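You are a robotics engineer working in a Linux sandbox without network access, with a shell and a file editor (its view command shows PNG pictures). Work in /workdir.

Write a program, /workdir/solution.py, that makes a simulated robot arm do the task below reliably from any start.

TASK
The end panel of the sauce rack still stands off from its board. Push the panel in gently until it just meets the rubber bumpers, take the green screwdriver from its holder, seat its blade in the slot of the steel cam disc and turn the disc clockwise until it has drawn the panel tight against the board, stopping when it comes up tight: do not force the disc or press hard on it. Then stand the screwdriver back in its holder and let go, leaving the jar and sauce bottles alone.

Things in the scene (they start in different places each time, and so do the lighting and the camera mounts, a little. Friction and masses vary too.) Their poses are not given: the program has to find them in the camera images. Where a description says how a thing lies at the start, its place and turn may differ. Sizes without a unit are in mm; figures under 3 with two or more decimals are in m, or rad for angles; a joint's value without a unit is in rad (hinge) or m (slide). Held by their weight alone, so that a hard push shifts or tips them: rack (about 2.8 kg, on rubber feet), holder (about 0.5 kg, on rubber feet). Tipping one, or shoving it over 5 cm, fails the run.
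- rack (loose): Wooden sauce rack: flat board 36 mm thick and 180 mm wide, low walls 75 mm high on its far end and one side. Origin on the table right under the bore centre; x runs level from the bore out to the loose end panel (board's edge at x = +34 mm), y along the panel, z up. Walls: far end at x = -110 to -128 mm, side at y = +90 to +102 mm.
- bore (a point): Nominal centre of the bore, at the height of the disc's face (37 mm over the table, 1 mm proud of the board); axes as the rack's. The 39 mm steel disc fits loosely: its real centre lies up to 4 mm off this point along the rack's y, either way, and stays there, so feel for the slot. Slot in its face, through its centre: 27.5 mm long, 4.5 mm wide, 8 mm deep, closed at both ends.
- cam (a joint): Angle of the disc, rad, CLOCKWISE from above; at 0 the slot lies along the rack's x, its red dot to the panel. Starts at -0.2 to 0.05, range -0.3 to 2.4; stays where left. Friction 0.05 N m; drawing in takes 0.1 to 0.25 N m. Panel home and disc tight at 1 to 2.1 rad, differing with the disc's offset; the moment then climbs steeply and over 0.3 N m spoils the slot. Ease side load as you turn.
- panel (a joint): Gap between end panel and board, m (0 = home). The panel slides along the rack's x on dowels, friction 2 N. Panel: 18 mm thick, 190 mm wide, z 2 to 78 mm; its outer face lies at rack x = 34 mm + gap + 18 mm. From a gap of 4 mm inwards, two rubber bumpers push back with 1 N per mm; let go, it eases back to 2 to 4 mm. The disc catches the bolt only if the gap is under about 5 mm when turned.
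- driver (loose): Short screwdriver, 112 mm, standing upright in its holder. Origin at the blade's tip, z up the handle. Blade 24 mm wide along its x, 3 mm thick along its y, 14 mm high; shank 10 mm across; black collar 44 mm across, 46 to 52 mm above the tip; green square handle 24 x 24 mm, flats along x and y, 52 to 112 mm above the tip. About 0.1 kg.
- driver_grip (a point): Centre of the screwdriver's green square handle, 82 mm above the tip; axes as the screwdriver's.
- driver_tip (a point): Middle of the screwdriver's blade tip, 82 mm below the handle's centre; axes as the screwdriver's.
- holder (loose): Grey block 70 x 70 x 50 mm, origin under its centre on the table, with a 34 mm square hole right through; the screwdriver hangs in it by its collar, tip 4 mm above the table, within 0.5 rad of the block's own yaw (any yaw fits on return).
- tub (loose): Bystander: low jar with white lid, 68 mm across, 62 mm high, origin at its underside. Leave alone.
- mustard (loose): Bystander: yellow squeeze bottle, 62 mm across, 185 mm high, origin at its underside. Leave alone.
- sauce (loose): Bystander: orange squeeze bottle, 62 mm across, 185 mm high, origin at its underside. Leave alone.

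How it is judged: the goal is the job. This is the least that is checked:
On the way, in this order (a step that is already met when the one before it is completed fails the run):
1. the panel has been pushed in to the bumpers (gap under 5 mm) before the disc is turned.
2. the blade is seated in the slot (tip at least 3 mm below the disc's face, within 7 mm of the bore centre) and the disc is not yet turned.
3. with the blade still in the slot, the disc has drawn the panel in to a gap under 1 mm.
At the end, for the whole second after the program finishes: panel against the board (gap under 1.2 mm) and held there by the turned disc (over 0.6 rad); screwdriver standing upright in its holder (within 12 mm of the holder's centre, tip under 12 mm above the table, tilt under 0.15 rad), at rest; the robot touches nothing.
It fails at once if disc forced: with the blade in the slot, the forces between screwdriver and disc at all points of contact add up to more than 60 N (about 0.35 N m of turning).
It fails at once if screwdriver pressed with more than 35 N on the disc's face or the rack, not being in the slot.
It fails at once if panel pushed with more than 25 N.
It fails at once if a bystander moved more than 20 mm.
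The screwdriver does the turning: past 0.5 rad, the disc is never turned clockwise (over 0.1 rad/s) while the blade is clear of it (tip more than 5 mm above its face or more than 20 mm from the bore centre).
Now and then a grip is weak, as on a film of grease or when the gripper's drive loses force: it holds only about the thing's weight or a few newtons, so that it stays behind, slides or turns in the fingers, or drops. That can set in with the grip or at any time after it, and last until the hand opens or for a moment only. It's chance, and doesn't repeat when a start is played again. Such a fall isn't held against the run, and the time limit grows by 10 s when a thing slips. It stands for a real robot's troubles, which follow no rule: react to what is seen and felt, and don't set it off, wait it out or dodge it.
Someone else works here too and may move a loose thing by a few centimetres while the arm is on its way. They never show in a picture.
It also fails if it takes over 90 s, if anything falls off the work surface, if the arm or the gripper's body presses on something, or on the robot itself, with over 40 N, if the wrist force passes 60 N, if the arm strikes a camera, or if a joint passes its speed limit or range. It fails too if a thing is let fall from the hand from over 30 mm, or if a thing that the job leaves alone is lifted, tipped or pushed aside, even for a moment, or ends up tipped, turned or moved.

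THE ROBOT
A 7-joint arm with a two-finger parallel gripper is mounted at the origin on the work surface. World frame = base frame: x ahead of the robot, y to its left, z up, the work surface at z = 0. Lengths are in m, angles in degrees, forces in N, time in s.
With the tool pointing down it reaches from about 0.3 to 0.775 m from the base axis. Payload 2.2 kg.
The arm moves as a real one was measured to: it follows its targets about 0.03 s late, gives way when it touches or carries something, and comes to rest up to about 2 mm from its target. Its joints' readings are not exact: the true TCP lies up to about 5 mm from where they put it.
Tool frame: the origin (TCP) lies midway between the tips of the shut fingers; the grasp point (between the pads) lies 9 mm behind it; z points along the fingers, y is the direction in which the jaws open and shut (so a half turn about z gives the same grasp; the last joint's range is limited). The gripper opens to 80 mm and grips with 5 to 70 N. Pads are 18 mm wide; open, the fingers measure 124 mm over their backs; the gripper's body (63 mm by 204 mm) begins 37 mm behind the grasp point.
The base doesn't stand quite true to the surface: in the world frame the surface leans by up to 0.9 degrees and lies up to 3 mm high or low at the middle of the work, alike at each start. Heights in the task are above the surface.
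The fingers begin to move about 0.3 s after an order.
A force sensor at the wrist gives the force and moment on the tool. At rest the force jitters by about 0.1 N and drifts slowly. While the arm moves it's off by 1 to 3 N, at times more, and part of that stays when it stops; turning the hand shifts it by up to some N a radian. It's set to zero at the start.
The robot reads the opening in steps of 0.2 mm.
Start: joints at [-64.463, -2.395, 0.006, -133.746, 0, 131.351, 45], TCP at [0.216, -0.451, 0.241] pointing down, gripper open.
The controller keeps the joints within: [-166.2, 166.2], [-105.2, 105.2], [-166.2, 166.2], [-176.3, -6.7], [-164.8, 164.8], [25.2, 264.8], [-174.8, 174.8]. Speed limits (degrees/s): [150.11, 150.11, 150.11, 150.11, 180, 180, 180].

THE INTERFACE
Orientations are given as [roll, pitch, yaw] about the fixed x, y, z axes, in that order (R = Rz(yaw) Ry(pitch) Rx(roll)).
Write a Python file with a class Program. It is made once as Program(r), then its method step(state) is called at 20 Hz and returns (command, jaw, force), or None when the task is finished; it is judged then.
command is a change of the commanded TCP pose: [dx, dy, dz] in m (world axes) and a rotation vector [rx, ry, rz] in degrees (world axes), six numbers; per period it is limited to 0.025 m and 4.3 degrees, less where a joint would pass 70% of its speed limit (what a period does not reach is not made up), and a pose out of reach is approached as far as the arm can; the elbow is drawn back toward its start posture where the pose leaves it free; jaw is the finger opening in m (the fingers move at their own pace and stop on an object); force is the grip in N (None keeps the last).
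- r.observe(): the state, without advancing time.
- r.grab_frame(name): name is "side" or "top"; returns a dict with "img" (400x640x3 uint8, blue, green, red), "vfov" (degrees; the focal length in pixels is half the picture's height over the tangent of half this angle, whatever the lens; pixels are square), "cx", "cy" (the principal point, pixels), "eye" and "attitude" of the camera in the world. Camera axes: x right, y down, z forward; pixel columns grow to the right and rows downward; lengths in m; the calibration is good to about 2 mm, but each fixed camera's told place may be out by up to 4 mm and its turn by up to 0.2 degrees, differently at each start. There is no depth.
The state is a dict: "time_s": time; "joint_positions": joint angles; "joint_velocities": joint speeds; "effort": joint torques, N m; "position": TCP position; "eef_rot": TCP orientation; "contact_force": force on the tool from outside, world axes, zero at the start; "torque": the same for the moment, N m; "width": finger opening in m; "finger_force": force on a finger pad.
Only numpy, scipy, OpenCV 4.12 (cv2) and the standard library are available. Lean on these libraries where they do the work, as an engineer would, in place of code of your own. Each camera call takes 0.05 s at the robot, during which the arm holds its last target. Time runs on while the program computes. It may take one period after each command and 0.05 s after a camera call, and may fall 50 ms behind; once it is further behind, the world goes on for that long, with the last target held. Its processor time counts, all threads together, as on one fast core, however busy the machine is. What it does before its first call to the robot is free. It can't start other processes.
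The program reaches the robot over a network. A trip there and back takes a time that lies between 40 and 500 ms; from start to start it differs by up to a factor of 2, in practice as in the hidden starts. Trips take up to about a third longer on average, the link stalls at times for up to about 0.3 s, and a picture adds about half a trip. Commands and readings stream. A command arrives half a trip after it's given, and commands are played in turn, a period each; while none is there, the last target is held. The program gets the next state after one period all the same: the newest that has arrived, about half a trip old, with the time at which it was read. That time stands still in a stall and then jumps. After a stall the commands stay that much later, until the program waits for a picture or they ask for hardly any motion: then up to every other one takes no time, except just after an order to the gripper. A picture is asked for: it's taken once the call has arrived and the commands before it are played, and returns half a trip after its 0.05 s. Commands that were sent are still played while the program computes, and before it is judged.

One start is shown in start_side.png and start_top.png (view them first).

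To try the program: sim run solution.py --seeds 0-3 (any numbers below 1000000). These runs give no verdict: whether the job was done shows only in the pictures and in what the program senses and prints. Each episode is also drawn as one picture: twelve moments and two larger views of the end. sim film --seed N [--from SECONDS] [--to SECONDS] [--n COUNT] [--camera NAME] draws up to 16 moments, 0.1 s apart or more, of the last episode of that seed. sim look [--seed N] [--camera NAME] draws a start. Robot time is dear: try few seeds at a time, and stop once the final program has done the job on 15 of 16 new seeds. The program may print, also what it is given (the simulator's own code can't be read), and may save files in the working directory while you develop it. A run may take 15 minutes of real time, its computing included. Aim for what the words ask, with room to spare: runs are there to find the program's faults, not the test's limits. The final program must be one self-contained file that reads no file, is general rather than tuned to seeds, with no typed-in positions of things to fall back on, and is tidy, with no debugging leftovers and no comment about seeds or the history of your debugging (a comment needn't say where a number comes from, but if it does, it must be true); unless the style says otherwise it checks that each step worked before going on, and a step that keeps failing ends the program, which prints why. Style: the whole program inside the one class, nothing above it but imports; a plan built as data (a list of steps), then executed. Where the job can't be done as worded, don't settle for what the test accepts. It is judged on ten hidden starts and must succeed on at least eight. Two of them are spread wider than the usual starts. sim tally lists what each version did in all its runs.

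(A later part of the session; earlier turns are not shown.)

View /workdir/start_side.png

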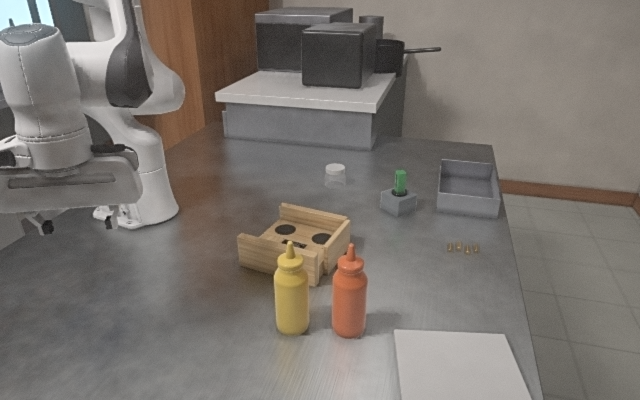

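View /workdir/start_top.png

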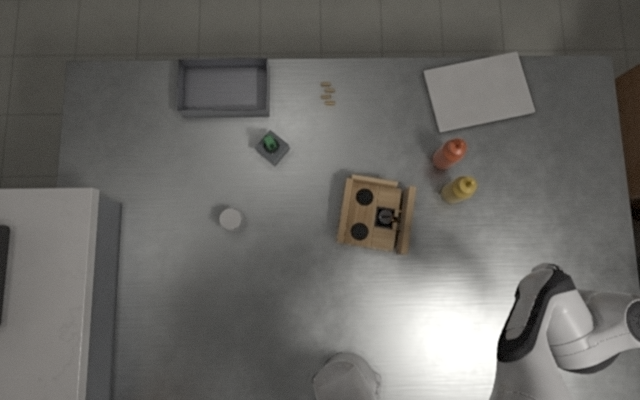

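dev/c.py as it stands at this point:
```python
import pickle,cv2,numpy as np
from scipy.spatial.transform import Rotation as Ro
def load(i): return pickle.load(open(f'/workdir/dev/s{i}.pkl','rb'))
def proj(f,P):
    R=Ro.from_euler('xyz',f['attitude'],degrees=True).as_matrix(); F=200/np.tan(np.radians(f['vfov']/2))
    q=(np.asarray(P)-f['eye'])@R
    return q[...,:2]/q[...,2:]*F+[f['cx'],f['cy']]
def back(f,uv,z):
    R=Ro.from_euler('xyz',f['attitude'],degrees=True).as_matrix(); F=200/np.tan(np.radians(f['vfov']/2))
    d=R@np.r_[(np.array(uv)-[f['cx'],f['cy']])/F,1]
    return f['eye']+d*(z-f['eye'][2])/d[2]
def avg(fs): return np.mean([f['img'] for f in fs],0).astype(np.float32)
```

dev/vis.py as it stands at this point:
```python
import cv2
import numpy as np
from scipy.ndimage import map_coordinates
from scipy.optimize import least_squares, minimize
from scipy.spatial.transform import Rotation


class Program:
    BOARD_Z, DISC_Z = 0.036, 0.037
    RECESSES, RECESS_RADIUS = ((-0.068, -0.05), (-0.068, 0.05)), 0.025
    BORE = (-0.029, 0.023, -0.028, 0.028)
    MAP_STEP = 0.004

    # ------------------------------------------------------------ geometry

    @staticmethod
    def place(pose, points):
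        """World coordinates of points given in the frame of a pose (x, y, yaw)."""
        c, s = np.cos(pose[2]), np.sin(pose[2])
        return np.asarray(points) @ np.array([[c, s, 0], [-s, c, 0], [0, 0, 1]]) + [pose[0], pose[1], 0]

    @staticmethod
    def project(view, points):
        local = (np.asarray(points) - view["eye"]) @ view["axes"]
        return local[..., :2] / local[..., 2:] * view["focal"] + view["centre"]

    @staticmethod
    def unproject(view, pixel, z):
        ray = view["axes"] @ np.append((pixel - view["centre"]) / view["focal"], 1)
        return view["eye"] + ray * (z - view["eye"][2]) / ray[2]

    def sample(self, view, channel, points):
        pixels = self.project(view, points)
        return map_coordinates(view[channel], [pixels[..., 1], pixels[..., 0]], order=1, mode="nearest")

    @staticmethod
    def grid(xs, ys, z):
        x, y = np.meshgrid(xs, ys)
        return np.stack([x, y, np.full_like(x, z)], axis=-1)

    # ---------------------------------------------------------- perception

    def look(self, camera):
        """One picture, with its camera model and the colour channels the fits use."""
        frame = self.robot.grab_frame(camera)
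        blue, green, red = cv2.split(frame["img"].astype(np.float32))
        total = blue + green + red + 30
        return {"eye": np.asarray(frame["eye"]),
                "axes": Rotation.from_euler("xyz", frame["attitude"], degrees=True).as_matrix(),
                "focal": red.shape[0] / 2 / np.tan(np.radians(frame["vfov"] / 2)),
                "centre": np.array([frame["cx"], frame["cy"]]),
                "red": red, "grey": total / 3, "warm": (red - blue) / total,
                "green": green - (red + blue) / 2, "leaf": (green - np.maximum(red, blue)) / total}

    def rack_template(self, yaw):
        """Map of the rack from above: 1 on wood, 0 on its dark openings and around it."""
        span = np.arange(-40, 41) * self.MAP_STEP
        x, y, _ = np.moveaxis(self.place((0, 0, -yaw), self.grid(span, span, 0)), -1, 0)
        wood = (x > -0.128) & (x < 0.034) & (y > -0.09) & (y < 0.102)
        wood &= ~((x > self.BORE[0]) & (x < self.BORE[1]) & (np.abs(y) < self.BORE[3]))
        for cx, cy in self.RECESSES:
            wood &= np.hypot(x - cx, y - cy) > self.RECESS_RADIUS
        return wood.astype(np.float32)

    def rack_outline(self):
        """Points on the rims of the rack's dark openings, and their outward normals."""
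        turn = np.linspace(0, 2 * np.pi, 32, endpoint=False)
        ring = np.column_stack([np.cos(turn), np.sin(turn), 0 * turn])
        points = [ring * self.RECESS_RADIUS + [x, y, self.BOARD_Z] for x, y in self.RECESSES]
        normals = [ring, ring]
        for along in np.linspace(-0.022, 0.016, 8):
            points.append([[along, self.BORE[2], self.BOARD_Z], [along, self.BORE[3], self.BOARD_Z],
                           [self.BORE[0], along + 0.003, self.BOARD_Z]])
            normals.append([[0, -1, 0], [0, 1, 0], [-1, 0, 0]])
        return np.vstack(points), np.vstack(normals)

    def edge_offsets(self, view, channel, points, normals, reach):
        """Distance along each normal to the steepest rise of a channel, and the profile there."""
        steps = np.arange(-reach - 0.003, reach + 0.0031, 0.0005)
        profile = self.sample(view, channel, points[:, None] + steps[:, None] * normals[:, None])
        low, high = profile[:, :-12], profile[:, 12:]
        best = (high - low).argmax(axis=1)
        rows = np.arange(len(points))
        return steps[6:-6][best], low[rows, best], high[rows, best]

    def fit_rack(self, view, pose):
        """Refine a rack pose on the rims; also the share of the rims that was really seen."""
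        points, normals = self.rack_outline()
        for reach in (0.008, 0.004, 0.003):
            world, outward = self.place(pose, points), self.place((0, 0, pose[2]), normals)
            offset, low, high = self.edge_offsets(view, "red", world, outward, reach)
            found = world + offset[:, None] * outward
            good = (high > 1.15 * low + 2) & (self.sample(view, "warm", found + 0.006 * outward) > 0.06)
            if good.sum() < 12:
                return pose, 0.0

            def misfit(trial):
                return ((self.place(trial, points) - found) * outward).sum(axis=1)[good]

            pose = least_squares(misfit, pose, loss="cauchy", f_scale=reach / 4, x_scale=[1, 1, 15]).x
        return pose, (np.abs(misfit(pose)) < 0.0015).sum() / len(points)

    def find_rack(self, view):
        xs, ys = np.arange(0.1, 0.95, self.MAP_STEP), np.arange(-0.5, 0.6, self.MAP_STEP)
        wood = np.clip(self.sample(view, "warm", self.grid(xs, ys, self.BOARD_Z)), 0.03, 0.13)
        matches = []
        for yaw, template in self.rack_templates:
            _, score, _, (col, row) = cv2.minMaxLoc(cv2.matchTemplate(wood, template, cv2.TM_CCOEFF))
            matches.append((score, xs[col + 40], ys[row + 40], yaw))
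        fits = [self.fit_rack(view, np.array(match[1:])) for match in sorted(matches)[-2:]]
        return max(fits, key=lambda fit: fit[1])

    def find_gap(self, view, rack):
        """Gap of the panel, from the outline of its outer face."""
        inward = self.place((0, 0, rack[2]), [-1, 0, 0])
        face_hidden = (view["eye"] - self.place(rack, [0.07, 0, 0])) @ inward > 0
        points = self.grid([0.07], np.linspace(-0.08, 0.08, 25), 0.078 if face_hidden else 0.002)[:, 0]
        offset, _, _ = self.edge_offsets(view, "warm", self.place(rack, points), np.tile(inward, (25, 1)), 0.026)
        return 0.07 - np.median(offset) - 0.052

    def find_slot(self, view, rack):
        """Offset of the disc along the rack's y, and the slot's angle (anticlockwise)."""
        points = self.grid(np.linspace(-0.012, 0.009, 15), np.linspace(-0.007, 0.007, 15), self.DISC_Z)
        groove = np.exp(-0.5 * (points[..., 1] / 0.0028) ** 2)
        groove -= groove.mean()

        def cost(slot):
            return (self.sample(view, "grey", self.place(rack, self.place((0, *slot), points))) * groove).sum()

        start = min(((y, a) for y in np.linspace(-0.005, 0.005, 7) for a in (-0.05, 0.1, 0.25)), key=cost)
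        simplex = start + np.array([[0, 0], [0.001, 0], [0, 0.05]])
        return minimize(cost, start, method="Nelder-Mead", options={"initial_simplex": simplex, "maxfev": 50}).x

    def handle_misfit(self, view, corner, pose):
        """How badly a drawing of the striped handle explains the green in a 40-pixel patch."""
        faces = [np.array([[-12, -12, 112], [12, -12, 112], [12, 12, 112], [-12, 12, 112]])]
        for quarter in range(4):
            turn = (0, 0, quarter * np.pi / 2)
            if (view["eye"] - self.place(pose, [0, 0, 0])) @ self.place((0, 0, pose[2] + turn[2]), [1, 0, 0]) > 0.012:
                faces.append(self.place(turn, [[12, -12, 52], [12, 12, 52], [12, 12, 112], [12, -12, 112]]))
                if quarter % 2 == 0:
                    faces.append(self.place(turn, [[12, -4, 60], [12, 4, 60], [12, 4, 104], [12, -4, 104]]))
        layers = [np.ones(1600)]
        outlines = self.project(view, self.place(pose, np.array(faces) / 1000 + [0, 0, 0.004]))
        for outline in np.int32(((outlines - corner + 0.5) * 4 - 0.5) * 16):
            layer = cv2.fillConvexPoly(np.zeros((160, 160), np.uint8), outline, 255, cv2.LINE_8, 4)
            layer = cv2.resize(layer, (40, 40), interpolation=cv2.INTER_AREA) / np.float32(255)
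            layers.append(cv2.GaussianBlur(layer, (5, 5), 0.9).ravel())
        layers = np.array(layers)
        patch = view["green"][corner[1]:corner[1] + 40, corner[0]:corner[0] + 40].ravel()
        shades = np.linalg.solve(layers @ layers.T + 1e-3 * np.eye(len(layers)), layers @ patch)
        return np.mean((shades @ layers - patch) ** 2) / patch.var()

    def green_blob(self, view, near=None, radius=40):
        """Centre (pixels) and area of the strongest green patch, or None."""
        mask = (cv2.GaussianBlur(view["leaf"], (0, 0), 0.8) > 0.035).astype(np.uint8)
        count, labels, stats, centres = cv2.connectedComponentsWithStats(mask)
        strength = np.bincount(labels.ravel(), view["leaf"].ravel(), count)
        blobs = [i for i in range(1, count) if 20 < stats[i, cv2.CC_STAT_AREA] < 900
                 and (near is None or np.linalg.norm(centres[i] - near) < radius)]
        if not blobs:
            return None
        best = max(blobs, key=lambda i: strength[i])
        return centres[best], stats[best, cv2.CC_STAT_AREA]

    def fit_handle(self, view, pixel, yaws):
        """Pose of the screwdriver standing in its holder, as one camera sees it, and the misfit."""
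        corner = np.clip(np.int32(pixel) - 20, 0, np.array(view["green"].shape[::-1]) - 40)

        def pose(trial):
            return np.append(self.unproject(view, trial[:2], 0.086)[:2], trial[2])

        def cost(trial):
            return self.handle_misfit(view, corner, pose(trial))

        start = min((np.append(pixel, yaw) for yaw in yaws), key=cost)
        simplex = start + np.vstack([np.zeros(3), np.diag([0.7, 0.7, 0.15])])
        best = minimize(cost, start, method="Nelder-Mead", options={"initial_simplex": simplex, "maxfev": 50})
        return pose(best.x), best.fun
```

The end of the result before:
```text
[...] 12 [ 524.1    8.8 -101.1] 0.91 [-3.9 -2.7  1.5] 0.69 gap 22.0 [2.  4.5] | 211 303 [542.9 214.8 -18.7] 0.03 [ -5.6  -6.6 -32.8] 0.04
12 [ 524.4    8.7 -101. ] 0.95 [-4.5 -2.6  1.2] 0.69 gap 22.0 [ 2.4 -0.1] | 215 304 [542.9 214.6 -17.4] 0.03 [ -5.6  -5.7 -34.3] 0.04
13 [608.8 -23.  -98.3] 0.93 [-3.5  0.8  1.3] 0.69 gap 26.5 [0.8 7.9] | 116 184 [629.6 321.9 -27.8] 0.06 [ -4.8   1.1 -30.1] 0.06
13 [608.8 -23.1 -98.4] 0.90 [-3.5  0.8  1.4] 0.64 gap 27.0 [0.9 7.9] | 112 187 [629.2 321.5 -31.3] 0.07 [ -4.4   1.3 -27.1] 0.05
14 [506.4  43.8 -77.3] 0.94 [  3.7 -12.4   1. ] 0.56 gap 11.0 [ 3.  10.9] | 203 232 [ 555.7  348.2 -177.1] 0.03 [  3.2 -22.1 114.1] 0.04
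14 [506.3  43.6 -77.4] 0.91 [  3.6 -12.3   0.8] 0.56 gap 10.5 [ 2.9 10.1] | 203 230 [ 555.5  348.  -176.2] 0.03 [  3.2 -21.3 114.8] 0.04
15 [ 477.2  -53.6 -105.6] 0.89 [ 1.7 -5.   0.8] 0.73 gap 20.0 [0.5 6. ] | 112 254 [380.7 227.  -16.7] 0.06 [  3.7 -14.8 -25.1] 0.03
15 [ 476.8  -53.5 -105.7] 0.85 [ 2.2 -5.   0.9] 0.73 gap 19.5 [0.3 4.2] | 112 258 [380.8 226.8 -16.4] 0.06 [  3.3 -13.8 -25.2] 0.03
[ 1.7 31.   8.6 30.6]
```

```bash
cd /workdir/dev; python3 - <<'E'
s=open('vis.py').read()
a=s.index('    def handle_misfit'); 
s=s[:a]+'''    def find_green(self, view, near=None, radius=45):
        """Centre (pixels) of the strongest green patch, or None."""
        leaf = cv2.GaussianBlur(view["leaf"], (0, 0), 0.8)
        count, labels, stats, centres = cv2.connectedComponentsWithStats((leaf > 0.025).astype(np.uint8))
        strength = np.bincount(labels.ravel(), leaf.ravel(), count)
        blobs = [i for i in range(1, count) if 20 < stats[i, cv2.CC_STAT_AREA] < 900
                 and strength[i] > 0.04 * stats[i, cv2.CC_STAT_AREA]
                 and (near is None or np.linalg.norm(centres[i] - near) < radius)]
        return centres[max(blobs, key=lambda i: strength[i])] if blobs else None

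    def fit_handle(self, view, centre):
        """Yaw of the upright handle near a point, and that point moved sideways onto its axis.

        The profile across the handle is matched with two shaded flats, one bearing the dark stripe.
        """
        toward = view["eye"] - centre
        bearing = np.arctan2(toward[1], toward[0])
        across = np.array([-np.sin(bearing), np.cos(bearing), 0])
        u = np.arange(-24.0, 24.5)
        points = centre + u[:, None] / 1000 * across + np.linspace(-0.016, 0.012, 12)[:, None, None] * [0, 0, 1]
        profile = np.column_stack([self.sample(view, name, points).mean(axis=0) for name in ("grey", "green")])
        shift, turn = (v.reshape(-1, 1) for v in np.meshgrid(np.arange(-7, 7.1, 0.5), np.radians(np.arange(-88, 90, 4))))
        sin, cos = np.sin(turn), np.cos(turn)

        def band(middle, half):
            return ndtr((u - shift - middle + half) / 1.8) - ndtr((u - shift - middle - half) / 1.8)

        striped, plain = band(12 * sin, 12 * cos), band(-12 * cos * np.sign(sin), 12 * np.abs(sin))
        behind = 1 - striped - plain
        shapes = np.stack([striped - 0.6 * band(12 * sin, 4 * cos), plain, behind, behind * u / 24], axis=-1)
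        normal = shapes.transpose(0, 2, 1)
        shades = np.linalg.solve(normal @ shapes + 1e-3 * np.eye(4), normal @ profile)
        misfit = ((shapes @ shades - profile) ** 2).sum(axis=(1, 2))
        best = misfit.argmin()
        self.dbg=(profile,(shapes@shades)[best],misfit.reshape(45,-1).min(1))
        return bearing + turn[best, 0], centre + shift[best, 0] / 1000 * across
'''
s=s.replace('from scipy.spatial.transform import Rotation','from scipy.spatial.transform import Rotation\nfrom scipy.special import ndtr')
open('vis.py','w').write(s)
E
cat > t2.py <<'E'
from c import *; import time,sys
from vis import Program
import matplotlib; matplotlib.use('Agg'); import matplotlib.pyplot as plt
np.set_printoptions(precision=1,suppress=True,linewidth=200)
p=Program()
class R:
    def grab_frame(s,n): return d[n][s.k]
p.robot=R()
fig,ax=plt.subplots(4,8,figsize=(20,10));ax=ax.ravel()
for i in range(16):
  d=load(i);o=[]
  for k in (0,1,2):
    p.robot.k=k
    T=p.look('top');S=p.look('side')
    a=p.unproject(T,p.find_green(T),.086); b=p.unproject(S,p.find_green(S),.086)
    y,c=p.fit_handle(S,b); o.append(np.degrees(y))
  print(i,a*1e3,(b-a)*1e3,(c-b)*1e3,np.array(o))
  ax[2*i].plot(p.dbg[0]);ax[2*i].plot(p.dbg[1],'k:');ax[2*i+1].semilogy(np.arange(-88,90,4),p.dbg[2])
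plt.tight_layout();plt.savefig('p.png')
E
python3 t2.py
```

```text
Traceback (most recent call last):
  File "/workdir/dev/t2.py", line 3, in <module>
    import matplotlib; matplotlib.use('Agg'); import matplotlib.pyplot as plt
    ^^^^^^^^^^^^^^^^^
ModuleNotFoundError: No module named 'matplotlib'
```

```bash
cd /workdir/dev; cat >> c.py <<'E'
COL=[(200,0,0),(0,150,0),(0,0,220),(0,0,0),(200,0,200),(0,150,200)]
def plot(x,Y,title='',w=480,h=240,marks=()):
    im=np.full((h,w,3),255,np.uint8);Y=np.asarray(Y,float).reshape(len(x),-1);x=np.asarray(x,float)
    lo,hi=np.nanmin(Y),np.nanmax(Y);hi+=1e-9
    fx=lambda v:45+(v-x.min())/(np.ptp(x)+1e-9)*(w-50);fy=lambda v:h-18-(v-lo)/(hi-lo)*(h-34)
    def ticks(a,b,n):
        s=10**np.floor(np.log10((b-a)/n+1e-12));s*=min(k for k in(1,2,5,10) if k*s*n>=b-a-1e-9);return np.arange(np.ceil(a/s),b/s)*s
    for v in ticks(lo,hi,8): cv2.line(im,(45,int(fy(v))),(w,int(fy(v))),(225,)*3);cv2.putText(im,'%g'%round(v,5),(0,int(fy(v))+4),0,.38,(0,0,0))
    for v in ticks(x.min(),x.max(),w//50): cv2.line(im,(int(fx(v)),0),(int(fx(v)),h-18),(225,)*3);cv2.putText(im,'%g'%round(v,5),(int(fx(v))-8,h-4),0,.38,(0,0,0))
    for k,(v,n) in enumerate(marks):
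        if x.min()<=v<=x.max(): cv2.line(im,(int(fx(v)),0),(int(fx(v)),h-18),(150,200,250));cv2.putText(im,n,(int(fx(v)),25+10*(k%4)),0,.35,(0,80,160))
    for k in range(Y.shape[1]): cv2.polylines(im,[np.int32(np.c_[fx(x),fy(Y[:,k])]*16)],False,COL[k%6],1,cv2.LINE_AA,4)
    cv2.putText(im,title,(50,11),0,.42,(0,0,0));return im
def tile(ims,n):
    ims=list(ims)+[np.zeros_like(ims[0])]*(-len(ims)%n)
    return np.vstack([np.hstack(ims[i:i+n]) for i in range(0,len(ims),n)])
E
sed -i '/matplotlib/d;/^fig/s/.*/I=[]/;/^  ax/s/.*/  I+=[plot(range(49),np.c_[p.dbg[0],p.dbg[1]],str(i),240),plot(np.arange(-88,90,4),np.log(p.dbg[2]),"",240)]/;/^plt/s/.*/cv2.imwrite("p.png",tile(I,8))/' t2.py; python3 t2.py
```

View /workdir/dev/p.png

```text
0 [600.2 399.1  86. ] [-2.3 -7.8 -0. ] [-1.5 -0.1  0. ] [-28.9 -28.9 -28.9]
1 [487.5 265.9  86. ] [  8.6 -19.7  -0. ] [2.9 0.6 0. ] [-139.3 -139.3 -139.3]
2 [598.9 312.6  86. ] [ -2.  -12.5  -0. ] [4.  0.4 0. ] [  -8.6 -100.6 -100.6]
3 [560.  312.2  86. ] [  4.6 -18.1  -0. ] [-1.  -0.1  0. ] [-103.8 -103.8 -103.8]
4 [628.7 225.   86. ] [ 1.7  0.3 -0. ] [1.  0.1 0. ] [-81. -81. -81.]
5 [421.7 257.   86. ] [  3.9 -14.7  -0. ] [-0.5 -0.1  0. ] [-156.7 -156.7 -156.7]
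6 [445.1 297.4  86. ] [  8.8 -15.3  -0. ] [2.4 0.5 0. ] [-165.8 -165.8 -165.8]
7 [652.2 204.3  86. ] [ 1.7 -0.6 -0. ] [-4.  -0.2  0. ] [0.3 0.3 0.3]
8 [366.9 230.8  86. ] [  3.3 -17.5  -0. ] [0.5 0.2 0. ] [-112.5 -112.5 -112.5]
9 [523.1 233.3  86. ] [-8.4 -0.9 -0. ] [1.5 0.3 0. ] [-3.4 -3.4 -3.4]
10 [540.  223.3  86. ] [-3.1  9.1 -0. ] [1.5 0.3 0. ] [-4.3 -4.3 -4.3]
11 [320.6 398.3  86. ] [ 5.3 -3.7 -0. ] [2.9 0.9 0. ] [-153.4    2.6    2.6]
12 [543.  215.4  86. ] [ -3.5 -12.8  -0. ] [4.  0.6 0. ] [-145.8 -145.8 -145.8]
13 [632.8 324.   86. ] [-5.6 -7.7 -0. ] [-0.5 -0.   0. ] [-162.5 -162.5 -162.5]
14 [555.  347.9  86. ] [  5.4 -24.7  -0. ] [-1.  -0.1  0. ] [-87.3 -87.3 -87.3]
15 [381.4 229.   86. ] [  5.1 -18.5  -0. ] [-1.9 -0.6  0. ] [-106. -102. -102.]
```

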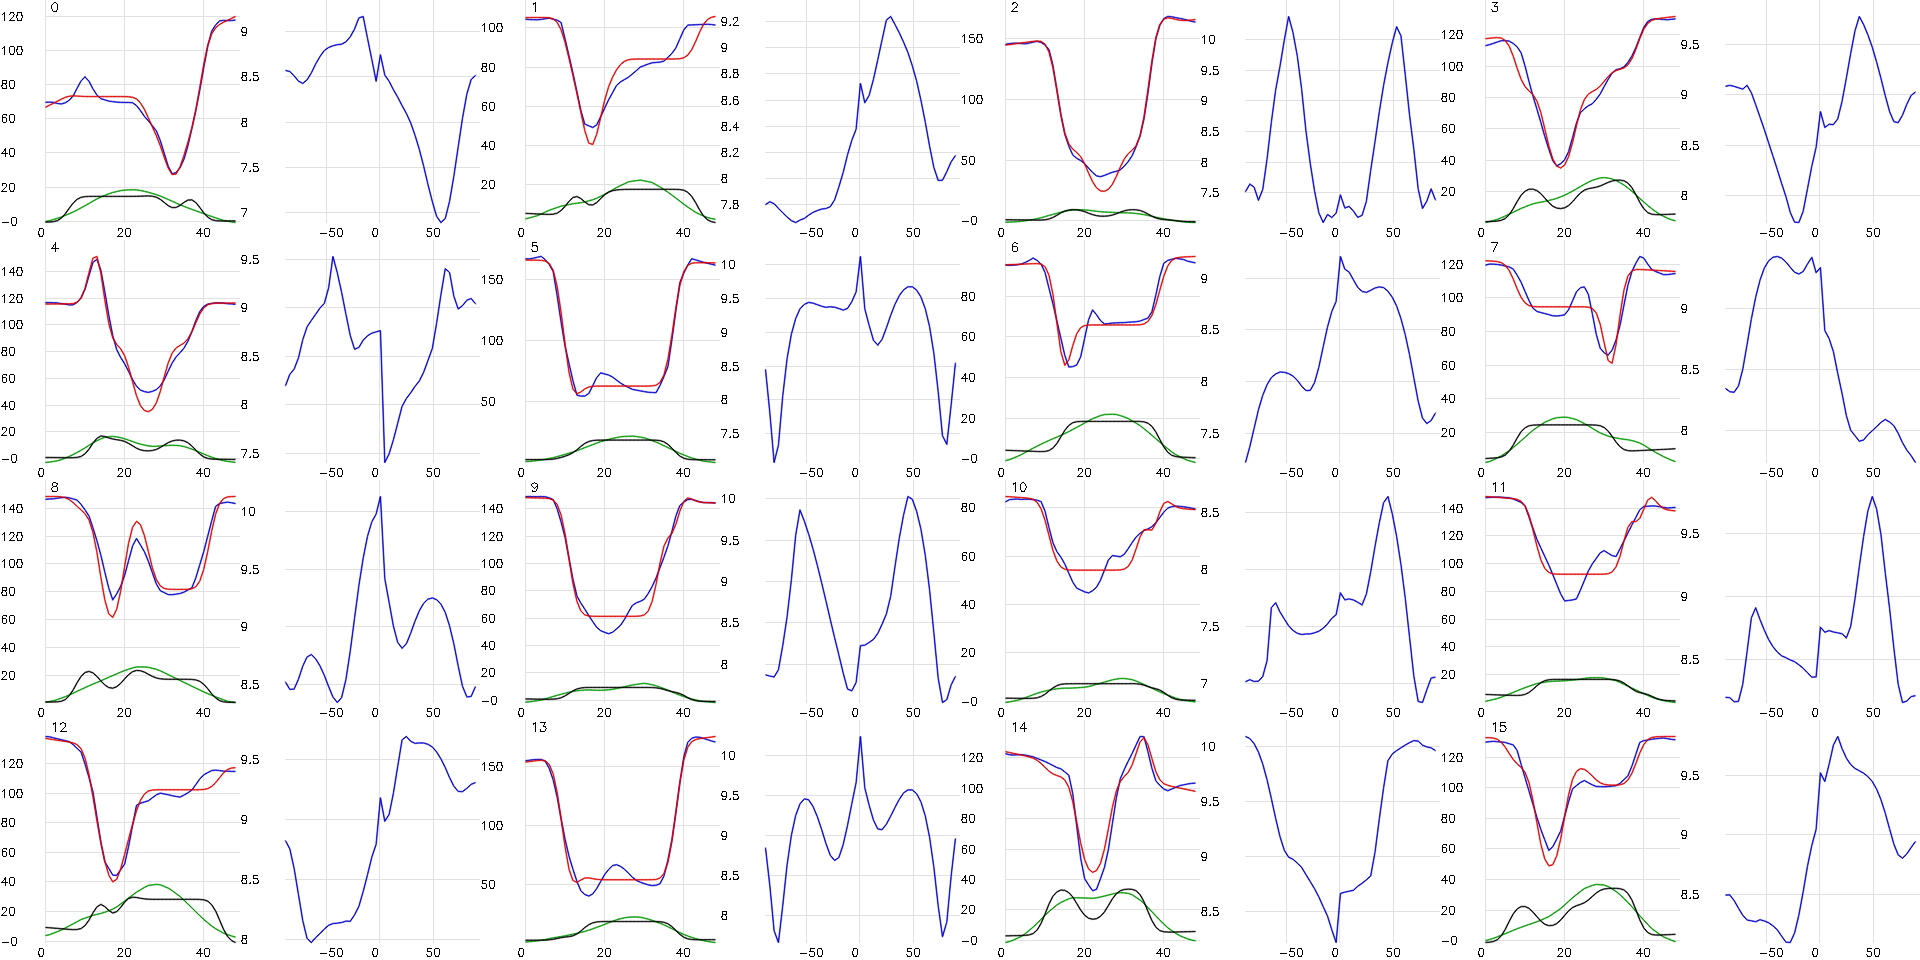

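```bash
cd /workdir/dev; cat > t3.py <<'E'
from c import *
from vis import Program
p=Program()
class R:
    def grab_frame(s,n): return d[n][0]
p.robot=R();I=[]
for i in range(16):
    d=load(i);S=p.look('side');b=p.unproject(S,p.find_green(S),.086)
    t=S['eye']-b;a=np.arctan2(t[1],t[0]);ac=np.array([-np.sin(a),np.cos(a),0])
    P=b+np.arange(-30,30,.25)[None,:,None]/1e3*ac+np.arange(50,-60,-.25)[:,None,None]/1e3*[0,0,1]
    uv=p.project(S,P).astype('f');im=cv2.remap(d['side'][0]['img'],uv[...,0],uv[...,1],cv2.INTER_LANCZOS4)
    im=cv2.convertScaleAbs(im,alpha=1.6);cv2.putText(im,str(i),(5,20),0,.7,(0,0,255));im[::8,120]=(0,0,255);I.append(im)
cv2.imwrite('p.png',tile(I,8))
E
python3 t3.py
```

View /workdir/dev/p.png

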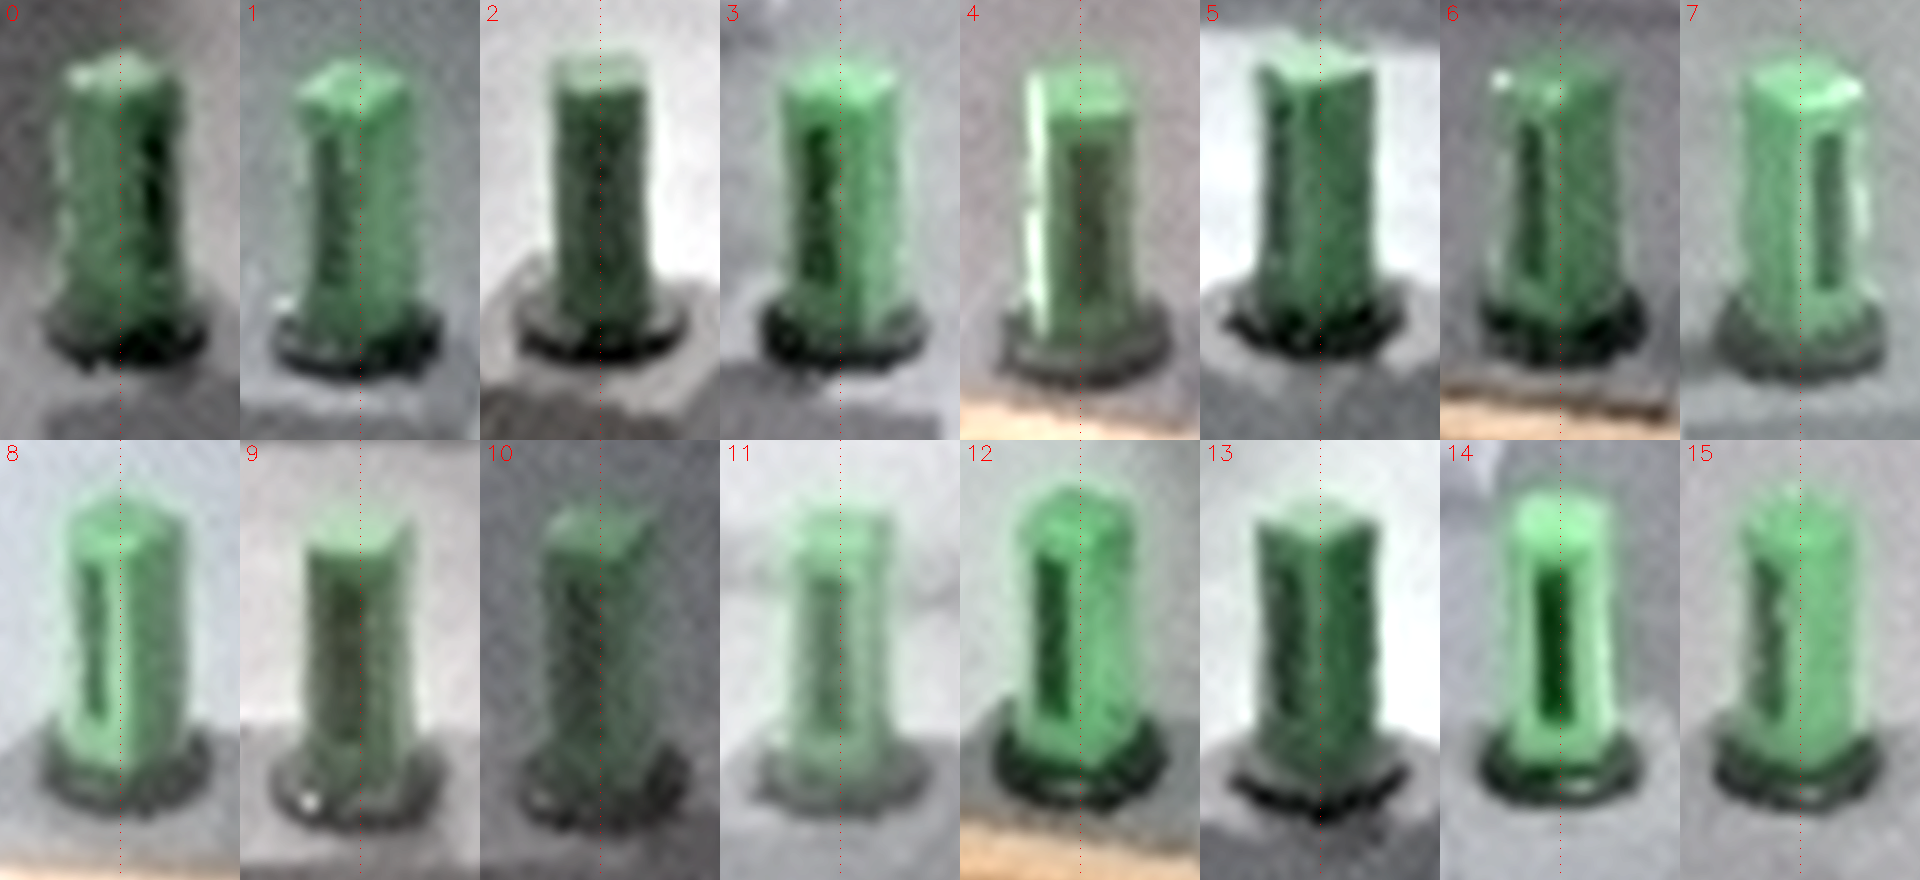

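```bash
cd /workdir/dev; python3 - <<'E'
s=open('vis.py').read()
a=s.index('        profile = np.column_stack([self.sample(view, name'); 
s=s[:a]+'''        shift, turn = (v.reshape(-1, 1) for v in np.meshgrid(np.arange(-4, 4.1, 0.5), np.radians(np.arange(-88, 90, 4))))
        sin, cos = np.sin(turn), np.cos(turn)
        misfit = 0
        self.dbg=[]
        for channel, blur, weight in (("grey", 1.8, 1), ("green", 4.0, 8)):
            def band(middle, half):
                return ndtr((u - shift - middle + half) / blur) - ndtr((u - shift - middle - half) / blur)

            profile = self.sample(view, channel, points).mean(axis=0)
            striped, plain = band(11.5 * sin, 11.5 * cos), band(-11.5 * cos * np.sign(sin), 11.5 * np.abs(sin))
            behind = 1 - striped - plain
            shapes = np.stack([striped, plain, -band(12 * sin, 5 * cos), behind, behind * u / 24], axis=1)
            prior = np.array([[0.5, -0.5, 0, 0, 0], [-0.45, 0, 1, 0, 0]])
            shapes = np.concatenate([shapes, np.broadcast_to(prior.T, (len(shapes), 5, 2))], axis=2)
            profile = np.append(profile, [0, 0])
            shades = np.linalg.solve(shapes @ shapes.transpose(0, 2, 1), (shapes @ profile)[..., None])
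            misfit += weight * (((shapes * shades).sum(axis=1) - profile) ** 2).sum(axis=1)
            self.dbg.append((profile,(shapes * shades).sum(axis=1)))
        best = misfit.argmin()
        self.dbg=(np.c_[self.dbg[0][0],self.dbg[1][0]][:49],np.c_[self.dbg[0][1][best],self.dbg[1][1][best]][:49],misfit.reshape(45,-1).min(1))
        return bearing + turn[best, 0], centre + shift[best, 0] / 1000 * across
'''
open('vis.py','w').write(s)
E
python3 t2.py
```

View /workdir/dev/p.png

```text
0 [600.2 399.1  86. ] [-2.3 -7.8 -0. ] [-0.5 -0.   0. ] [-28.9 -28.9 -32.9]
1 [487.5 265.9  86. ] [  8.6 -19.7  -0. ] [0. 0. 0.] [-111.3 -111.3 -111.3]
2 [598.9 312.6  86. ] [ -2.  -12.5  -0. ] [0.5 0.  0. ] [-84.6 -84.6 -84.6]
3 [560.  312.2  86. ] [  4.6 -18.1  -0. ] [-0.5 -0.1  0. ] [-107.8 -107.8 -107.8]
4 [628.7 225.   86. ] [ 1.7  0.3 -0. ] [0. 0. 0.] [-73. -73. -73.]
5 [421.7 257.   86. ] [  3.9 -14.7  -0. ] [-0.5 -0.1  0. ] [-152.7 -152.7 -152.7]
6 [445.1 297.4  86. ] [  8.8 -15.3  -0. ] [1.5 0.3 0. ] [-161.8 -157.8 -161.8]
7 [652.2 204.3  86. ] [ 1.7 -0.6 -0. ] [1. 0. 0.] [-51.7 -51.7 -55.7]
8 [366.9 230.8  86. ] [  3.3 -17.5  -0. ] [1.  0.3 0. ] [-112.5 -112.5 -112.5]
9 [523.1 233.3  86. ] [-8.4 -0.9 -0. ] [-1.  -0.2  0. ] [-91.4 -87.4 -87.4]
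10 [540.  223.3  86. ] [-3.1  9.1 -0. ] [0. 0. 0.] [-96.3 -96.3 -96.3]
11 [320.6 398.3  86. ] [ 5.3 -3.7 -0. ] [-0.5 -0.1  0. ] [-85.4 -81.4 -81.4]
12 [543.  215.4  86. ] [ -3.5 -12.8  -0. ] [0. 0. 0.] [-113.8 -113.8 -113.8]
13 [632.8 324.   86. ] [-5.6 -7.7 -0. ] [-0.5 -0.   0. ] [-158.5 -158.5 -158.5]
14 [555.  347.9  86. ] [  5.4 -24.7  -0. ] [0. 0. 0.] [-91.3 -91.3 -91.3]
15 [381.4 229.   86. ] [  5.1 -18.5  -0. ] [-1.  -0.3  0. ] [-114. -114. -114.]
```

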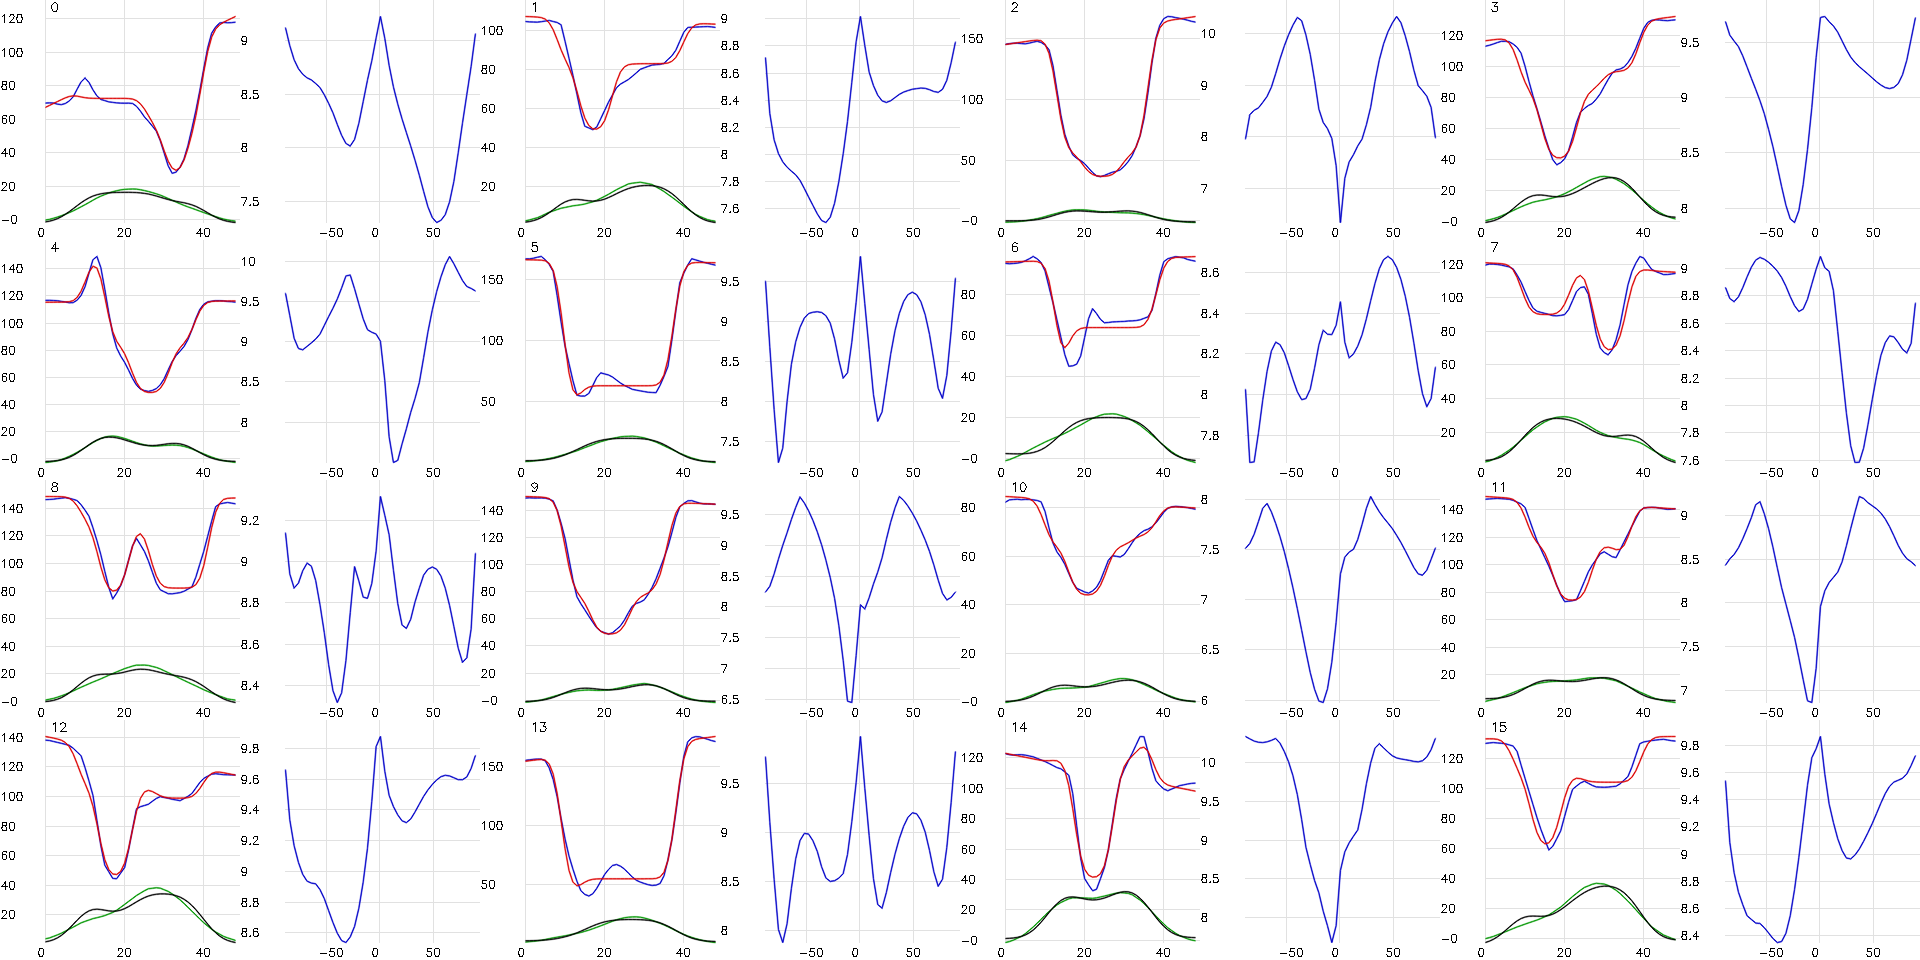

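```bash
cd /workdir/dev; python3 - <<'E'
s=open('vis.py').read()
a=s.index('        misfit = 0\n'); b=s.index('            shapes = np.concatenate')
s=s[:a]+'''        side, half = np.sign(sin), (12-self.RR) * (np.abs(sin) + cos) + self.RR
        corner = side * 11 * (np.abs(sin) - cos)
        misfit = 0
        self.dbg=[]
        for channel, blur, weight in (("grey", 1.8, 1), ("green", 4.0, 8)):
            def band(one_end, other_end):
                return np.abs(ndtr((u - shift - one_end) / blur) - ndtr((u - shift - other_end) / blur))

            profile = self.sample(view, channel, points).mean(axis=0)
            striped, plain = band(corner, side * half), band(corner, -side * half)
            behind = 1 - striped - plain
            shapes = np.stack([striped, plain, -band(12 * sin - 5 * cos, 12 * sin + 5 * cos),
                               band(corner - 1.5, corner + 1.5), behind, behind * u / 24], axis=1)
            prior = np.array([[0.5, -0.5, 0, 0, 0, 0], [-0.45, 0, 1, 0, 0, 0], [0, 0, 0, 0.5, 0, 0]])
'''+s[b:].replace('5, 2))','6, 3))').replace('[0, 0])','[0, 0, 0])').replace('np.arange(-88, 90, 4)','np.arange(-88, 90, 4)')
s=s.replace('np.radians(np.arange(-88, 90, 4))','np.radians(np.arange(-87.5, 90, 4))')
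open('vis.py','w').write(s)
E
for r in 2 3 5 4; do sed "s/^p=Program()/p=Program();p.RR=$r/" t2.py > t2b.py; python3 t2b.py | sed 's/.*\[//' | awk '{printf "%s ",$2}'; echo; done
```

View /workdir/dev/p.png

```text
-36.4 -114.8 -84.1 -111.3 -72.5 -152.2 -157.3 -55.2 -112. -86.9 -99.8 -84.9 -117.3 -158. -90.8 -113.5 
-36.4 -114.8 -84.1 -115.3 -72.5 -152.2 -157.3 -55.2 -112. -90.9 -99.8 -84.9 -117.3 -158. -90.8 -113.5 
-36.4 -114.8 -84.1 -115.3 -72.5 -144.2 -117.3 -51.2 -116. -90.9 -99.8 -88.9 -117.3 -126. -90.8 -113.5 
-36.4 -114.8 -84.1 -115.3 -72.5 -148.2 -117.3 -51.2 -112. -90.9 -99.8 -88.9 -117.3 -122. -90.8 -113.5
```

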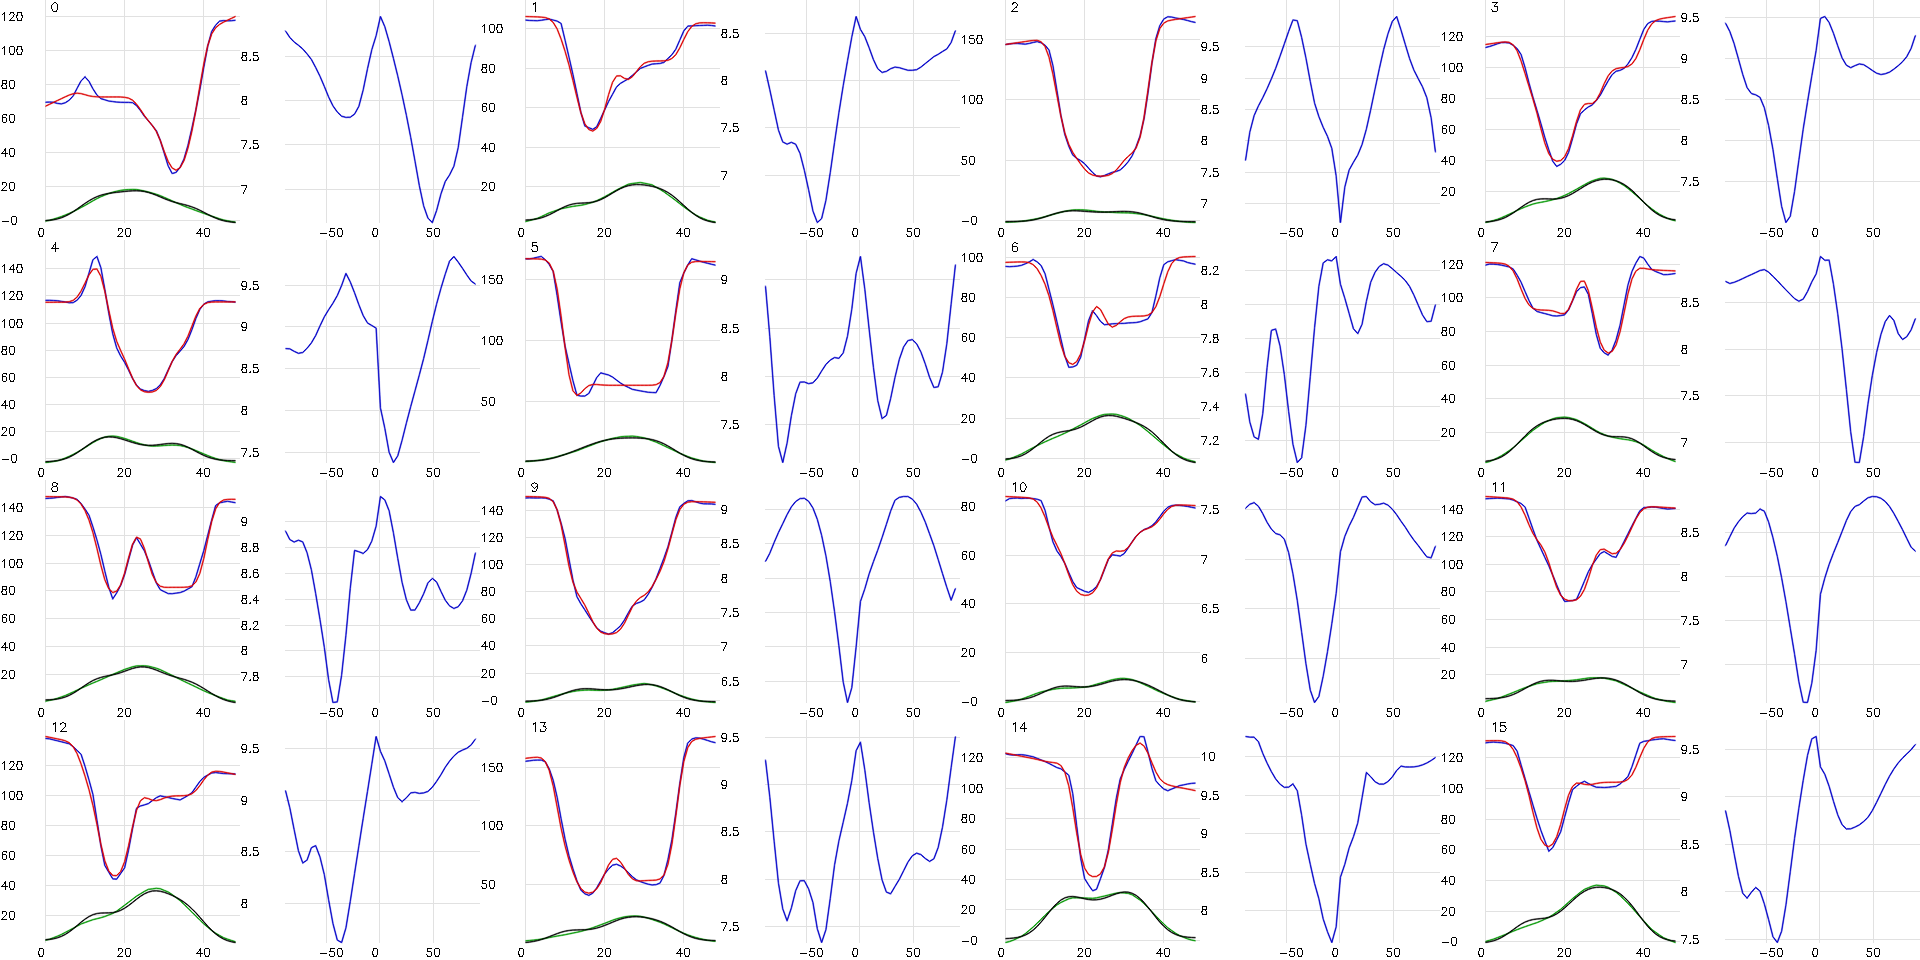

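```bash
cd /workdir/dev; python3 - <<'E'
import re
s=open('vis.py').read()
s=s.replace('(12-self.RR)','7.5').replace('+ self.RR','+ 4.5')
s='\n'.join(l for l in s.split('\n') if 'self.dbg' not in l)
open('vis.py','w').write(s)
E
cat > mot.py <<'E'

    # -------------------------------------------------------------- motion

    def __init__(self, robot):
        cv2.setNumThreads(1)
        self.rack_templates = [(yaw, self.rack_template(yaw)) for yaw in np.radians(np.arange(-180, 180, 10))]
        self.robot = robot
        self.state = robot.observe()
        self.goal, self.goal_turn = self.tcp, self.turn
        self.jaw, self.grip = 0.08, 20.0
        self.job = self.run()

    def step(self, state):
        self.state = state
        return next(self.job, None)

    @property
    def tcp(self):
        return np.array(self.state["position"])

    @property
    def turn(self):
        return Rotation.from_euler("xyz", self.state["eef_rot"], degrees=True)

    @property
    def force(self):
        return np.array(self.state["contact_force"])

    @staticmethod
    def down(yaw, tilt=0.0):
        return Rotation.from_euler("xyz", [np.pi, tilt, yaw])

    def command(self, position=None, turn=None):
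        position = self.goal if position is None else np.array(position)
        turn = self.goal_turn if turn is None else turn
        change = np.append(position - self.goal, (turn * self.goal_turn.inv()).as_rotvec(degrees=True))
        self.goal, self.goal_turn = position, turn
        return change, self.jaw, self.grip

    def hold(self, seconds):
        for _ in range(round(seconds * 20)):
            yield self.command()

    def move(self, position, turn=None, speed=0.3):
        start, start_turn = self.goal, self.goal_turn
        swing = ((start_turn if turn is None else turn) * start_turn.inv()).as_rotvec()
        distance = np.linalg.norm(position - start)
        seconds = max(1.57 * distance / speed, 1.57 * np.linalg.norm(swing) / 1.4, 2.2 * distance ** 0.5, 0.1)
        count = int(np.ceil(seconds * 20))
        for share in (1 - np.cos(np.pi * np.arange(1, count + 1) / count)) / 2:
            yield self.command(start + share * (position - start), Rotation.from_rotvec(share * swing) * start_turn)
E
cat > log.py <<'E'

import pickle as _pk
_P=Program
class _R:
    def __init__(s,r,o): s.r=r;s.o=o
    def observe(s): return s.r.observe()
    def grab_frame(s,n):
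        f=s.r.grab_frame(n); s.o._F.append((n,s.o._t,f)); return f
class Program(_P):
    def __init__(s,r):
        s._L=[];s._F=[];s._M=[];s._t=0;s._last=None
        _P.__init__(s,_R(r,s))
    def step(s,st):
        s._t=st['time_s']
        try: c=_P.step(s,st)
        except Exception:
            import traceback;print(traceback.format_exc());c=None
        g=s.job;names=[]
        while g is not None and hasattr(g,'gi_code'): names.append(g.gi_code.co_name); g=g.gi_yieldfrom
        tag='/'.join(names[1:])
        if tag!=s._last: s._M.append((s._t,tag)); s._last=tag
        s._L.append(dict(st,goal=s.goal.copy(),gturn=s.goal_turn.as_quat(),jaw=s.jaw))
        if c is None or (s._t>85 and len(s._L)%20==0): _pk.dump(dict(L=s._L,F=s._F,M=s._M,rack=getattr(s,'rack',None)),open('/workdir/dev/logs/SEED.pkl','wb'))
        return c
E
cat > run.sh <<'E'
#!/bin/bash
# run.sh program seeds...   (adds the logger)
cd /workdir; p=$1; shift; mkdir -p dev/logs dev/tmp
printf '%s\n' "$@" | xargs -P4 -I{} sh -c "cat $p dev/log.py | sed s/SEED/{}/ > dev/tmp/p{}.py; sim run dev/tmp/p{}.py --seeds {} > dev/logs/{}.txt 2>&1"
for s in "$@"; do cat dev/logs/$s.txt; done
E
chmod +x run.sh
cat > e1.py <<'E'

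    def run(self):
        np.set_printoptions(precision=4,suppress=True)
        T=self.look('top');S=self.look('side')
        rack,q=self.find_rack(T);self.rack=rack;gap=self.find_gap(T,rack);slot=self.find_slot(T,rack)
        drv=self.unproject(T,self.find_green(T),.086); dy,_=self.fit_handle(S,self.unproject(S,self.find_green(S),.086))
        print(rack,gap,slot,drv,np.degrees(dy))
        yaw=rack[2]+np.pi; X=self.place((0,0,rack[2]),[1,0,0])
        self.jaw=0
        p=self.place(rack,[.052+gap+.01+.015,0,.06])
        yield from self.move((self.goal+p)/2*[1,1,0]+[0,0,.25],self.down(0))
        yield from self.move(p*[1,1,0]+[0,0,.22],self.down(yaw))
        self.look('top');self.look('side')
        yield from self.move(p)
        yield from self.hold(.5)
        self.look('top');self.look('side')
        yield from self.hold(.3)
        f0=self.force
        for i in range(200):
            yield self.command(self.goal-X*.0005)
            if (self.force-f0)@X>7: break
        yield from self.hold(.7)
        yield from self.move(self.goal+X*.015)
        yield from self.move(self.goal+[0,0,.11])
        self.jaw=.06
        yield from self.move(drv*[1,1,0]+[0,0,.17],self.down(dy+np.pi))
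        self.look('top');self.look('side')
        yield from self.move(drv*[1,1,0]+[0,0,.077])
        yield from self.hold(.5)
        self.jaw=0;self.grip=60
        yield from self.hold(1.5)
        print('width',self.state['width'],self.state['finger_force'])
        yield from self.move(self.goal+[0,0,.11])
        yield from self.hold(.5)
        self.look('top');self.look('side')
        p=self.place(rack,[0,0.008,.037+.073+.012])
        yield from self.move(p+[0,0,.065],self.down(yaw))
        self.look('top');self.look('side')
        yield from self.move(p)
        yield from self.hold(.5)
        self.look('top');self.look('side')
        yield from self.hold(.3)
        f0=self.force
        for i in range(120):
            yield self.command(self.goal-[0,0,.0003])
            if (self.force-f0)[2]>6: break
        yield from self.hold(1)
        Y=self.place((0,0,rack[2]),[0,1,0])
        for i in range(60):
            yield self.command(self.goal-Y*.00025)
            if (self.force-f0)@Y>8: break
        yield from self.hold(1)
        self.look('top');self.look('side')
E
cat vis.py mot.py e1.py > x1.py; time ./run.sh dev/x1.py 0 1 2 3; ls ../pics
```

```text
seed 0: ran (36.09 s)
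  peaks (forces smoothed over 0.04 s; joint_speed as a share of its limit): {'wrist_N': 9.12, 'joint_speed': 0.28}
  printed:
    [ 0.5004 -0.0097 -1.8606] 0.018999999999999982 [ 0.0032 -0.0169] [0.5999 0.3993 0.086 ] -36.375631886184216
    width 0.024038 2.46622022241354
seed 0 drawn, picture: /workdir/pics/film_24_0.png
1 run
seed 1: ran (30.27 s)
  peaks (forces smoothed over 0.04 s; joint_speed as a share of its limit): {'wrist_N': 9.08, 'joint_speed': 0.41}
  printed:
    [ 0.5396 -0.0243 -1.3036] 0.023999999999999987 [-0.0018  0.017 ] [0.4874 0.2658 0.086 ] -114.78899087305118
    width 0.023634 59.8525732755661
seed 1 drawn, picture: /workdir/pics/film_22_1.png
1 run
seed 2: ran (31.39 s)
  peaks (forces smoothed over 0.04 s; joint_speed as a share of its limit): {'wrist_N': 9.77, 'joint_speed': 0.33}; upsets: ['rack was moved 19 mm at 3.9 s']
  printed:
    [ 0.4909  0.0691 -1.8169] 0.02749999999999999 [0.0012 0.0476] [0.5987 0.3124 0.086 ] -84.11316379955886
    width 0.023634 59.79058384895325
seed 2 drawn, picture: /workdir/pics/film_23_2.png
1 run
seed 3: ran (34.97 s)
  peaks (forces smoothed over 0.04 s; joint_speed as a share of its limit): {'wrist_N': 10.09, 'joint_speed': 0.31}; upsets: ['rack was moved 25 mm at 2.8 s']
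  printed:
    [ 0.4198  0.046  -1.5188] 0.021999999999999985 [0.0024 0.1336] [0.5598 0.312  0.086 ] -115.25539022607349
    width 0.023634 59.46758142672479
seed 3 drawn, picture: /workdir/pics/film_21_3.png
1 run
film_21_3.png
film_22_1.png
film_23_2.png
film_24_0.png

real	0m39.201s
user	0m0.123s
sys	0m0.034s
```

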